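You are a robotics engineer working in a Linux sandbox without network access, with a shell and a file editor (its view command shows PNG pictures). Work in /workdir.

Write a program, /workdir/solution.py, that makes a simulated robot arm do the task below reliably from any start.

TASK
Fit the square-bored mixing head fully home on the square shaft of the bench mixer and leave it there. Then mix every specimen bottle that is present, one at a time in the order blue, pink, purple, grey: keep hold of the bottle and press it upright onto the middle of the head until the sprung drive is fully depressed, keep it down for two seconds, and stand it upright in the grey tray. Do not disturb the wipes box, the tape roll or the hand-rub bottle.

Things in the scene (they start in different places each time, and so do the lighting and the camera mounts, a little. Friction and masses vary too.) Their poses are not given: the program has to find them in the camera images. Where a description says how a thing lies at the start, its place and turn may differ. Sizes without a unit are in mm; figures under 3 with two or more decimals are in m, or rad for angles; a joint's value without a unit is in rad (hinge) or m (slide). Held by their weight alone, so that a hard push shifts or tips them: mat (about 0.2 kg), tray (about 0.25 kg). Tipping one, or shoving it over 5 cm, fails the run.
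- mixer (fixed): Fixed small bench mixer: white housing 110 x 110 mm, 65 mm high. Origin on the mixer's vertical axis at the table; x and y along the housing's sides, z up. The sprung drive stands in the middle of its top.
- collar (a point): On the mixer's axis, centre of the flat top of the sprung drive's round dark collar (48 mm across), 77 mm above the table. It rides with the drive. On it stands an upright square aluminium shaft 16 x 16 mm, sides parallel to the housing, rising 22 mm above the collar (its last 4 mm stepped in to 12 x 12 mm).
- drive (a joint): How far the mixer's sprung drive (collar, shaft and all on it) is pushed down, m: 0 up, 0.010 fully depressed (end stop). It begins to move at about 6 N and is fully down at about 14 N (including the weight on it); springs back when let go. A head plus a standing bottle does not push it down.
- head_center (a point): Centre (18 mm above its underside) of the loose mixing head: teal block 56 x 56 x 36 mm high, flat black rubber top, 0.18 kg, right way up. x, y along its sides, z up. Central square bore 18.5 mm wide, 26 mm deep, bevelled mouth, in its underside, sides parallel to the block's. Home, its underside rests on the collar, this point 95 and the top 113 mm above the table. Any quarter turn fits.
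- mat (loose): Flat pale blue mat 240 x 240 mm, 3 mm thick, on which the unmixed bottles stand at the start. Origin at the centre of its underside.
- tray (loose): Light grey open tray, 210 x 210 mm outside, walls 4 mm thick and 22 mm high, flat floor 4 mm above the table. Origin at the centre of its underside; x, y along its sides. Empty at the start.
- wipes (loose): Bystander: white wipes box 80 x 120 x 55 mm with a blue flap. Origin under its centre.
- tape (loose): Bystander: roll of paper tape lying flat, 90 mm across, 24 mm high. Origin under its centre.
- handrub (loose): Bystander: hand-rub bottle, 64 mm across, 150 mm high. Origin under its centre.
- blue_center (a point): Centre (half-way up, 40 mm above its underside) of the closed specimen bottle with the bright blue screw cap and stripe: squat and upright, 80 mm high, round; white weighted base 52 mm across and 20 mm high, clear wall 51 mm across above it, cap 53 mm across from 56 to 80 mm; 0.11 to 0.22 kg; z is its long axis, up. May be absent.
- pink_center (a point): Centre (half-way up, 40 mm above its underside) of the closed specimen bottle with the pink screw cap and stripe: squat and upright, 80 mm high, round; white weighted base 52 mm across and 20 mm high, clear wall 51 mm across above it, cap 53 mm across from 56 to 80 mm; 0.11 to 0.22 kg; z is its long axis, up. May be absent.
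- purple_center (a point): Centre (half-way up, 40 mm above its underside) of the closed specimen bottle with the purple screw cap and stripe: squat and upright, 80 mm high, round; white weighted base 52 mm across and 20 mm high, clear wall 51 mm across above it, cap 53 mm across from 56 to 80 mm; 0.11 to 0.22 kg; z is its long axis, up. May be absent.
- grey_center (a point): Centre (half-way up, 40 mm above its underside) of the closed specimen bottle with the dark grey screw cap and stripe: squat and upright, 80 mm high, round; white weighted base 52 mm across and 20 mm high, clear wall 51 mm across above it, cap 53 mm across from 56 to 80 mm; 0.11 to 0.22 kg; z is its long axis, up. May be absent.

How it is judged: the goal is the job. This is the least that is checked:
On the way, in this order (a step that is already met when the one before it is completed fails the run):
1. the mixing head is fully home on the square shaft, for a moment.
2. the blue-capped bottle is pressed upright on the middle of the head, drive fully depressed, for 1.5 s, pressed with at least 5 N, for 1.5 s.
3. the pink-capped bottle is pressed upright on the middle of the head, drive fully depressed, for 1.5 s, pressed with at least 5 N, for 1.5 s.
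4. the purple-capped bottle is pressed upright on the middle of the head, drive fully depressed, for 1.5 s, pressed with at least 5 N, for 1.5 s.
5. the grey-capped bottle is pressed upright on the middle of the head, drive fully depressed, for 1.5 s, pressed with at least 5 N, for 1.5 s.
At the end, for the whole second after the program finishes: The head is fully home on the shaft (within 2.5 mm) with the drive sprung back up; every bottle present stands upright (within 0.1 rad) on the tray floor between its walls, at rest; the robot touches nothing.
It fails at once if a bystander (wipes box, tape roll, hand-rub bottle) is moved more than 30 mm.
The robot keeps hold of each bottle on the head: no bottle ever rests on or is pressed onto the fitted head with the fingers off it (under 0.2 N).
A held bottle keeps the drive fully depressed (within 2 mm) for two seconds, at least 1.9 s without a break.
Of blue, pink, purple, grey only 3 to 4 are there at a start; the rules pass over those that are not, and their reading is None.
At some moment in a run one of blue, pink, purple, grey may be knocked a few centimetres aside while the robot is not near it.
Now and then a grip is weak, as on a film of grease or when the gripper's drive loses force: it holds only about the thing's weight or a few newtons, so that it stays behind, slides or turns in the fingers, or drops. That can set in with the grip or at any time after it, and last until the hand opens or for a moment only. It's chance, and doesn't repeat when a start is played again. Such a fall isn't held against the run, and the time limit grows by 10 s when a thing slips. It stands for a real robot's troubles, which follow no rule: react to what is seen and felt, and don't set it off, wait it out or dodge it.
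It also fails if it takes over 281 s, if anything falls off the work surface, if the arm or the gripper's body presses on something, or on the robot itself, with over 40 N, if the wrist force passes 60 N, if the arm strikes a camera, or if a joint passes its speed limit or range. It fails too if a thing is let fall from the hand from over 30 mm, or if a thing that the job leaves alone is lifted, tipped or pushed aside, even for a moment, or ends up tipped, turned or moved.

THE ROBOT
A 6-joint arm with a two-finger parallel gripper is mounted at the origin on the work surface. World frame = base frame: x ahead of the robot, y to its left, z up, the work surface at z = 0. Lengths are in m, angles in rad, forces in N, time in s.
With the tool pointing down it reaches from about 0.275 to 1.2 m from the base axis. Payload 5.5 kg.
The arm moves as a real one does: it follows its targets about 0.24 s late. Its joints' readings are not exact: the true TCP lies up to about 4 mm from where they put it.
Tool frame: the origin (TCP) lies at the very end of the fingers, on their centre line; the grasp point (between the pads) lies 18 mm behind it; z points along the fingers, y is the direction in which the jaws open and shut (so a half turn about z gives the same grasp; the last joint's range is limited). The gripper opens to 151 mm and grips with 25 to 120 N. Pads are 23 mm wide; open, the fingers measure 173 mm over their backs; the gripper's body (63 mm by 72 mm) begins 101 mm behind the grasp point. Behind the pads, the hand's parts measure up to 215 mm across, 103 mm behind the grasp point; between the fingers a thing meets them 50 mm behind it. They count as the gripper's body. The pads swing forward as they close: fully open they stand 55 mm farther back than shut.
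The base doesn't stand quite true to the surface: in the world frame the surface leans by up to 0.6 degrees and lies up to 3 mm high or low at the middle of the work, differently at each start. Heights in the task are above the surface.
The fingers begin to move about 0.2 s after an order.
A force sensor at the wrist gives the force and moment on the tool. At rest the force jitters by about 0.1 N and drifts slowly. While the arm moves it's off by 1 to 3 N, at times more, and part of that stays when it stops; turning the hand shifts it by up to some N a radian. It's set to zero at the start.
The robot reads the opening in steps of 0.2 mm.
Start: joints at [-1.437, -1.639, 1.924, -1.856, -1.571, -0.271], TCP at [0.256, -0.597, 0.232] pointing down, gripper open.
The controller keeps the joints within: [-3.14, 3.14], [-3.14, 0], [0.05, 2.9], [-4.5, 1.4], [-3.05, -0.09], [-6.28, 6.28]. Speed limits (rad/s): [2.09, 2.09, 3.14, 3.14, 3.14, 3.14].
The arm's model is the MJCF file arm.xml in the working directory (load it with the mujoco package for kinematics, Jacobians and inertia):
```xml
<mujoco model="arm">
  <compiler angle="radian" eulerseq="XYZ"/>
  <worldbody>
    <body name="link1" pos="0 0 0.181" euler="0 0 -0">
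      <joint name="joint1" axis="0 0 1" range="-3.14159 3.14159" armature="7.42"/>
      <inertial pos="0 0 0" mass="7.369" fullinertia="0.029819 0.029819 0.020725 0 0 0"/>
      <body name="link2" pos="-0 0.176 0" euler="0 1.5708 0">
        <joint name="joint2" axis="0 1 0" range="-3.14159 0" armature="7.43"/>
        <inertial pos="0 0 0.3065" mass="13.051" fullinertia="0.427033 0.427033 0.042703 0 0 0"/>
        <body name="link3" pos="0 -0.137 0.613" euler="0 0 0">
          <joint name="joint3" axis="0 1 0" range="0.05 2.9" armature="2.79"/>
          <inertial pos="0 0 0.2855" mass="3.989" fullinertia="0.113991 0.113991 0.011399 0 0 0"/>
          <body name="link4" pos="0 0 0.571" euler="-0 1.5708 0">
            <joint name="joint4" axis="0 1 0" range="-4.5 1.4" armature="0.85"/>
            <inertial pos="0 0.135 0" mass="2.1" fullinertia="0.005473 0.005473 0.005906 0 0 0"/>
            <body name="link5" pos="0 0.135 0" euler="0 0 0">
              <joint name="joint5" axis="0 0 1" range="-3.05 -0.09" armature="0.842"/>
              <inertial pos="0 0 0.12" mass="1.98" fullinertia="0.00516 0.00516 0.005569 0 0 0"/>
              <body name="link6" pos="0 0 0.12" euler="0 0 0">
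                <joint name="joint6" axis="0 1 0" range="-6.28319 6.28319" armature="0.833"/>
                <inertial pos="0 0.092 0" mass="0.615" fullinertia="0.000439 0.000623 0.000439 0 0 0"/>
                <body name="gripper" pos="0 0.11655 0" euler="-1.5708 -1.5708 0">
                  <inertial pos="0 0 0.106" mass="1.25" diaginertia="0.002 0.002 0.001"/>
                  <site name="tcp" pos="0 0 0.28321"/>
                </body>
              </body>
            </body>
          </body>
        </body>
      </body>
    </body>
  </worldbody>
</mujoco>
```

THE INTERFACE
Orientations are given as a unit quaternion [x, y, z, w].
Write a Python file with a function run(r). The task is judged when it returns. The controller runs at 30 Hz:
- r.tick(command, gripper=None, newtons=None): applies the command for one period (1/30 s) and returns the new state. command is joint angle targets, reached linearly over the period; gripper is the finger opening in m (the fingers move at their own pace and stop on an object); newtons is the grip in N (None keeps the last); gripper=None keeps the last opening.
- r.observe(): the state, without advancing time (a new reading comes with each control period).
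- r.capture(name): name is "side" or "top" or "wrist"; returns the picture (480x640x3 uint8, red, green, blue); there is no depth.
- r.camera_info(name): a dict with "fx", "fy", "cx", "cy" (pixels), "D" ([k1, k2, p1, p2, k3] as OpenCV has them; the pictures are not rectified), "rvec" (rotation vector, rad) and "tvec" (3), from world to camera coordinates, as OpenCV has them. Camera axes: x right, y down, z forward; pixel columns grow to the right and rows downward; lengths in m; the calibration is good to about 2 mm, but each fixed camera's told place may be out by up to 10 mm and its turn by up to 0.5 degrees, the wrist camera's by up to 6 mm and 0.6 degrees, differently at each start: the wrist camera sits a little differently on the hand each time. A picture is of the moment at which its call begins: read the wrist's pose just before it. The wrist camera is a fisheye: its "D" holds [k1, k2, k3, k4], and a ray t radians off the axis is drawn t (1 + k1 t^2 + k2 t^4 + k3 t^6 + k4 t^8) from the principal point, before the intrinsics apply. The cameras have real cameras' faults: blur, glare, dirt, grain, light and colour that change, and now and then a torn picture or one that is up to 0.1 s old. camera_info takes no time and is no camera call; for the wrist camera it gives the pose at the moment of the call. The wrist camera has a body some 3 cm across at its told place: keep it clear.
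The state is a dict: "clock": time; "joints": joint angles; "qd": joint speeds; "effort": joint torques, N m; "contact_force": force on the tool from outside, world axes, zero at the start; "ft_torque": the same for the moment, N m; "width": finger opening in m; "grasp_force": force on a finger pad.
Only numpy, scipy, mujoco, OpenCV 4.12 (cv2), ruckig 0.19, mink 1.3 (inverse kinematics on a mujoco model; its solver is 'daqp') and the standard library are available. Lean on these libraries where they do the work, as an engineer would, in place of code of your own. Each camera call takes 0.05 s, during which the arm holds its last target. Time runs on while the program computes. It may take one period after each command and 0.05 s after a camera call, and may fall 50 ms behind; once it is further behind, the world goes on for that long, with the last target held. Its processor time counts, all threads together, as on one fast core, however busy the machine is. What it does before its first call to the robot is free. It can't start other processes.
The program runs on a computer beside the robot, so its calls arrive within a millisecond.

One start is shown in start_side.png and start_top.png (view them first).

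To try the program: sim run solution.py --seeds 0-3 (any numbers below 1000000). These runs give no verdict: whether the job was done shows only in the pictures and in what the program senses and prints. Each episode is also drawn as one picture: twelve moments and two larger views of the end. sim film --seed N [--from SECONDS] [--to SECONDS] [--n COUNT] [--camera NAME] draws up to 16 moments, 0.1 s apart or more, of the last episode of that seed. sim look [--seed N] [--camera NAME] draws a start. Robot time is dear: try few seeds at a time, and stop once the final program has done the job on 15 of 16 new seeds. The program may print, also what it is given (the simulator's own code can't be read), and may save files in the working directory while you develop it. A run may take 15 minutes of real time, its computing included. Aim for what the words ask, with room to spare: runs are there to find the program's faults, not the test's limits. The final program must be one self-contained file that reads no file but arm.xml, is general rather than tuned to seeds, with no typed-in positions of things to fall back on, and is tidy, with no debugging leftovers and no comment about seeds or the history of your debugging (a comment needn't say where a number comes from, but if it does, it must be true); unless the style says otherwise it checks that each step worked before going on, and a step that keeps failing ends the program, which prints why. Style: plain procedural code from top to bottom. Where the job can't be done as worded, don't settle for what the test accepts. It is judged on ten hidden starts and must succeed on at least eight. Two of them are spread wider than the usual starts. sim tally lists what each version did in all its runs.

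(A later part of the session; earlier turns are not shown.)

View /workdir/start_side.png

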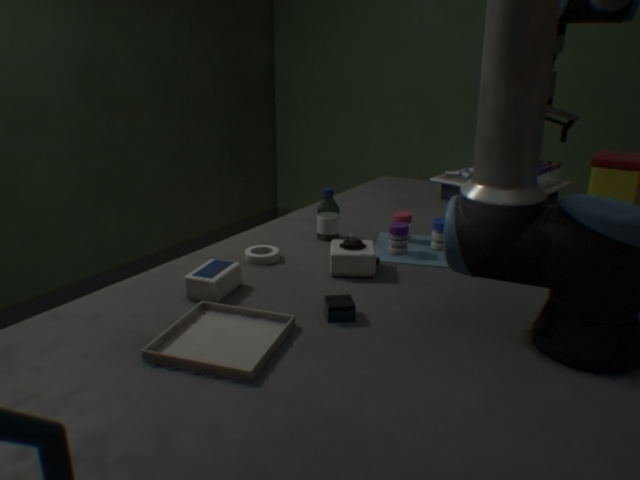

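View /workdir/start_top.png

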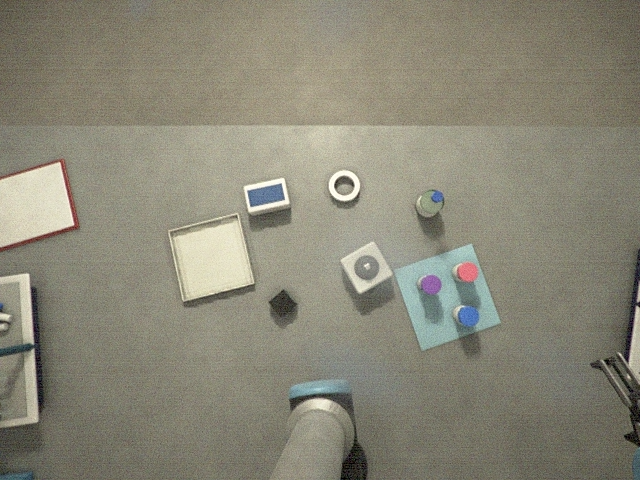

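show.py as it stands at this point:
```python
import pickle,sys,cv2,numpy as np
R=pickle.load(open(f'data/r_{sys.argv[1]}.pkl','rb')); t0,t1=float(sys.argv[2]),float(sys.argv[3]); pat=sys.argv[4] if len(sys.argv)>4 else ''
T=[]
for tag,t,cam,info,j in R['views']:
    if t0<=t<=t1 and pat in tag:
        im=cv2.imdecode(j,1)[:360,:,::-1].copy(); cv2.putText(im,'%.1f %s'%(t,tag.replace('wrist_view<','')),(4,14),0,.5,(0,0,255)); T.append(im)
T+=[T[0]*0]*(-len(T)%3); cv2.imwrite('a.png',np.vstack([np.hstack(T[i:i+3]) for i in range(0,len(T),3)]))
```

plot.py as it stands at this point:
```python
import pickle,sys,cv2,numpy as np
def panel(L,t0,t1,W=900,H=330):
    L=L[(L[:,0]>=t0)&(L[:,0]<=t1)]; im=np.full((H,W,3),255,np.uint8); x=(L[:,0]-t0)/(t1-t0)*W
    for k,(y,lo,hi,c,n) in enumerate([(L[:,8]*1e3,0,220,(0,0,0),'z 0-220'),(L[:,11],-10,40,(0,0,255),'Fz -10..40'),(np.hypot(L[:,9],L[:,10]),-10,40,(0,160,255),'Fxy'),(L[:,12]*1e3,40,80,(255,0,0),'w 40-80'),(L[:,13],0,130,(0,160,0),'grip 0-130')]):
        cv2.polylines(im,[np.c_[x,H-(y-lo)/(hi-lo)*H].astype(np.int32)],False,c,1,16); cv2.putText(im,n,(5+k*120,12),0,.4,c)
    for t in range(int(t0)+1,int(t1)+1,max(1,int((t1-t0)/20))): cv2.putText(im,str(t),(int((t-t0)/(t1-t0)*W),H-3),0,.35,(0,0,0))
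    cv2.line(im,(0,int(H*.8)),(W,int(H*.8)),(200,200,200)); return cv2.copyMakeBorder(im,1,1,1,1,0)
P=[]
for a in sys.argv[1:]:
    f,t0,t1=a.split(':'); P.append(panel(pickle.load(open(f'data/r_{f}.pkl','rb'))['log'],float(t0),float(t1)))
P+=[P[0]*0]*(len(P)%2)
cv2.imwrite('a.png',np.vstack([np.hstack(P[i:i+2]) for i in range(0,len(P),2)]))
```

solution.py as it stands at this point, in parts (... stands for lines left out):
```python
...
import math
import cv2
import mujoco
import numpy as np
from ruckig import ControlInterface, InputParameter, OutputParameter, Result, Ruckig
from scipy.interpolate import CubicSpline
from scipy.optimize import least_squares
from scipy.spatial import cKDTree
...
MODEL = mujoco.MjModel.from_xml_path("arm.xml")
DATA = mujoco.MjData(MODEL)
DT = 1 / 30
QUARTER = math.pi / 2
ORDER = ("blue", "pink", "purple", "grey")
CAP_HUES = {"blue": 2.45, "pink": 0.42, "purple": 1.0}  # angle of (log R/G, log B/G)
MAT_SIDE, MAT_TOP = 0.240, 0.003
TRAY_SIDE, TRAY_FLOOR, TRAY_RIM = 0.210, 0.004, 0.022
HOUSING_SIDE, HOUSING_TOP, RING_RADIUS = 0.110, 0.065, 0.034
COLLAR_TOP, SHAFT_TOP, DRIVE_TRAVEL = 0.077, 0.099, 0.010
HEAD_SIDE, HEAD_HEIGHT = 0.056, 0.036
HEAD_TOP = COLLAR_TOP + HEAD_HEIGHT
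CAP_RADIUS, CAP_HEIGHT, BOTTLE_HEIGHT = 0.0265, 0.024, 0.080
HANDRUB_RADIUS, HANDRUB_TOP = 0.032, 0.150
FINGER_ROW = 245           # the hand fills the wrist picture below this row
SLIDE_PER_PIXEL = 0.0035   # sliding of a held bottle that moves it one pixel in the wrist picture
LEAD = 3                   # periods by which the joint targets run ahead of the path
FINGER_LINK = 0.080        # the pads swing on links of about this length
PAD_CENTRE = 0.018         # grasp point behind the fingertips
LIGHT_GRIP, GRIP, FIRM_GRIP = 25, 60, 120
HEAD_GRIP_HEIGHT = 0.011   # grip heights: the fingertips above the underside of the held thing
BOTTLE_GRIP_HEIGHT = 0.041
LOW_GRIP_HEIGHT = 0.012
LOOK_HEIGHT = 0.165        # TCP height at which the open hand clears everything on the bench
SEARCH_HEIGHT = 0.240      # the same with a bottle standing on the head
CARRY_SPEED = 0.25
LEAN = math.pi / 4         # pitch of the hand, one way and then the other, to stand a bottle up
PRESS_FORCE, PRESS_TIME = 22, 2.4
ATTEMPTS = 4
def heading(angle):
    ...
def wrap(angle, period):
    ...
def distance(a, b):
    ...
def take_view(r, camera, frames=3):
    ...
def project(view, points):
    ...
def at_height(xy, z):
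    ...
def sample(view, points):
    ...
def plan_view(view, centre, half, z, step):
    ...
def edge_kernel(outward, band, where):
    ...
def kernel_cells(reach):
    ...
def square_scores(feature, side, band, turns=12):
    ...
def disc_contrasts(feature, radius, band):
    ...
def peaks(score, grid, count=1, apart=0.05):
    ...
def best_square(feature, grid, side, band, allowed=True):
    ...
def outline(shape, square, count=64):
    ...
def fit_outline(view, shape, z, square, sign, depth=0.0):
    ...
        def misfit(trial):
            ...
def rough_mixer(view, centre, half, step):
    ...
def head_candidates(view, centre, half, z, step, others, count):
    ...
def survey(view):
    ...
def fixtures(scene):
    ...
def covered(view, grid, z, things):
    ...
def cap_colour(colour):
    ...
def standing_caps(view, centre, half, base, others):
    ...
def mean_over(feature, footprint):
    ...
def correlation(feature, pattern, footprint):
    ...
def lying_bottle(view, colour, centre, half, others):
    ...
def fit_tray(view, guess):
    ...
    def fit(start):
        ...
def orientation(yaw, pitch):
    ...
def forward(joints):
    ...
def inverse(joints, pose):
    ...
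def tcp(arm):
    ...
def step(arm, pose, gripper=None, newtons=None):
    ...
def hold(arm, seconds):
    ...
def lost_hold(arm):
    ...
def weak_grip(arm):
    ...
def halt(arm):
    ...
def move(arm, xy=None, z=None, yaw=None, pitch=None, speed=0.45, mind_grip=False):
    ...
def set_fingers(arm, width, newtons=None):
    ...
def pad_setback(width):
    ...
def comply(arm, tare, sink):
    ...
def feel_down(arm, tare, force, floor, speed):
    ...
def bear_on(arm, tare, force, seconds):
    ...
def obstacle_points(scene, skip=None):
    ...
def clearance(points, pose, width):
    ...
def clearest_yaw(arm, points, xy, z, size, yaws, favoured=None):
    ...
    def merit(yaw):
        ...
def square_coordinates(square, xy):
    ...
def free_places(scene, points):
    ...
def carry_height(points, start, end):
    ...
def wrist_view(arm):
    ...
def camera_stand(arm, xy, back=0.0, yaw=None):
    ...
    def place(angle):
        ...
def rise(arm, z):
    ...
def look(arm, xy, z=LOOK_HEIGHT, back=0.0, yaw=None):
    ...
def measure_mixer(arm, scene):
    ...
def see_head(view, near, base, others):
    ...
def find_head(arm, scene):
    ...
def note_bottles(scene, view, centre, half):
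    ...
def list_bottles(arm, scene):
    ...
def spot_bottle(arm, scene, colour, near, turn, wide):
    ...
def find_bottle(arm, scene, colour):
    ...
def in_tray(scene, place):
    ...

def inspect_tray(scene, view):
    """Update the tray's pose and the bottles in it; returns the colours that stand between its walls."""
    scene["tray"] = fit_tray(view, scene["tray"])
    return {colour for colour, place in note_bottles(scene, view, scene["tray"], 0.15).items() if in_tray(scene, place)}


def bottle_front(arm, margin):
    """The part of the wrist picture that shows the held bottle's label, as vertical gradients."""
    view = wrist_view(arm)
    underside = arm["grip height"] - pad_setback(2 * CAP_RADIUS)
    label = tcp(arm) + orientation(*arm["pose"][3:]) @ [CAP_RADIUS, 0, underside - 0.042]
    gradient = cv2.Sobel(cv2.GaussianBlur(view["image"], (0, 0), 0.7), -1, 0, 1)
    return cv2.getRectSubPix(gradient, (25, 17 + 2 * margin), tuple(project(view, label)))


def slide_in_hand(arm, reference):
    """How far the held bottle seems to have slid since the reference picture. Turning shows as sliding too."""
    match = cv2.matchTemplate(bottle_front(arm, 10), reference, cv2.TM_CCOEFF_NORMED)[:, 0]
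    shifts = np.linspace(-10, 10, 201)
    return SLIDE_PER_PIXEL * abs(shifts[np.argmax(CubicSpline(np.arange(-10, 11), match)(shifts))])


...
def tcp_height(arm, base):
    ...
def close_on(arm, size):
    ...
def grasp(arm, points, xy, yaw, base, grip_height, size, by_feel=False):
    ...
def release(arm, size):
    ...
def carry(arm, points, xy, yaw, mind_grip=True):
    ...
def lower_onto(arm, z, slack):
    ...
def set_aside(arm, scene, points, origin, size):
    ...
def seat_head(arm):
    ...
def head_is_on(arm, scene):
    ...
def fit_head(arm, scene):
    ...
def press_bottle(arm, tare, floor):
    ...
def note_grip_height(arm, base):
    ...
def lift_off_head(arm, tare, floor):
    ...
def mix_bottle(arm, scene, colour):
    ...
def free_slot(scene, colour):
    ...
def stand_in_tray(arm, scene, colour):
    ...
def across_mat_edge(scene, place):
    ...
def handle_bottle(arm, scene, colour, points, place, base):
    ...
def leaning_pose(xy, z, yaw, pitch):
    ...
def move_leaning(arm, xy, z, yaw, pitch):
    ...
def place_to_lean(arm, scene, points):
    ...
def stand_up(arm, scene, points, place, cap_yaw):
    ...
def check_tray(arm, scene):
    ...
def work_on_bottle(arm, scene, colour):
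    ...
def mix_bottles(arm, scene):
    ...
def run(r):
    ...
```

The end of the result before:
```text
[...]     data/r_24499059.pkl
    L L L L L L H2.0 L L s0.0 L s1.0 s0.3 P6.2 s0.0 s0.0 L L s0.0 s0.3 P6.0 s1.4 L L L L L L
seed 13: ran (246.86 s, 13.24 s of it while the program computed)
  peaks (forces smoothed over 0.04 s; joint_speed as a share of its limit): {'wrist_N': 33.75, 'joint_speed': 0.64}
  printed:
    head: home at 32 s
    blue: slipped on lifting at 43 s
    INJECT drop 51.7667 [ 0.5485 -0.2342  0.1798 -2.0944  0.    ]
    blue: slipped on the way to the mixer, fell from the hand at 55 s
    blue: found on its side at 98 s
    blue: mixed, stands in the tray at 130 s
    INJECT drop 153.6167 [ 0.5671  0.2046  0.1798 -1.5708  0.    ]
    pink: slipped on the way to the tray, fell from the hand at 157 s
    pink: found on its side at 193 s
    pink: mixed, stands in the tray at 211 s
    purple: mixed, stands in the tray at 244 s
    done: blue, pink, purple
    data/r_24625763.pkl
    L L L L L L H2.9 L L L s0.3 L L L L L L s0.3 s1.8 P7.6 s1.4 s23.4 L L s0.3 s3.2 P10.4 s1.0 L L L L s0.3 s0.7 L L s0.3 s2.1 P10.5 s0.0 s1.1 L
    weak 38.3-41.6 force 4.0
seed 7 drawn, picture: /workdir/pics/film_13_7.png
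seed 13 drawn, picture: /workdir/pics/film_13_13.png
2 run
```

```bash
cd /workdir; python show.py 24499059 100 190 look; cp a.png b.png; python plot.py 24499059:100:140 24499059:140:188 24625763:50:100 24625763:100:130 24625763:150:195 24625763:32:50; cp a.png c.png; python - <<'E'
import pickle,cv2,numpy as np
R=pickle.load(open('data/r_24625763.pkl','rb')); T=[]
for tag,t,cam,info,j in R['views']:
    if 'bottle_front' in tag:
        im=cv2.resize(cv2.imdecode(j,1)[190:310,255:355,::-1],None,fx=2.4,fy=2.4,interpolation=cv2.INTER_CUBIC); cv2.putText(im,'%.0f %s'%(t,tag.split('<')[2][:12]),(4,14),0,.5,(0,0,255)); T.append(im)
T+=[T[0]*0]*(-len(T)%8); cv2.imwrite('a.png',np.vstack([np.hstack(T[i:i+8]) for i in range(0,len(T),8)]))
E
```

View /workdir/b.png

View /workdir/c.png

View /workdir/a.png

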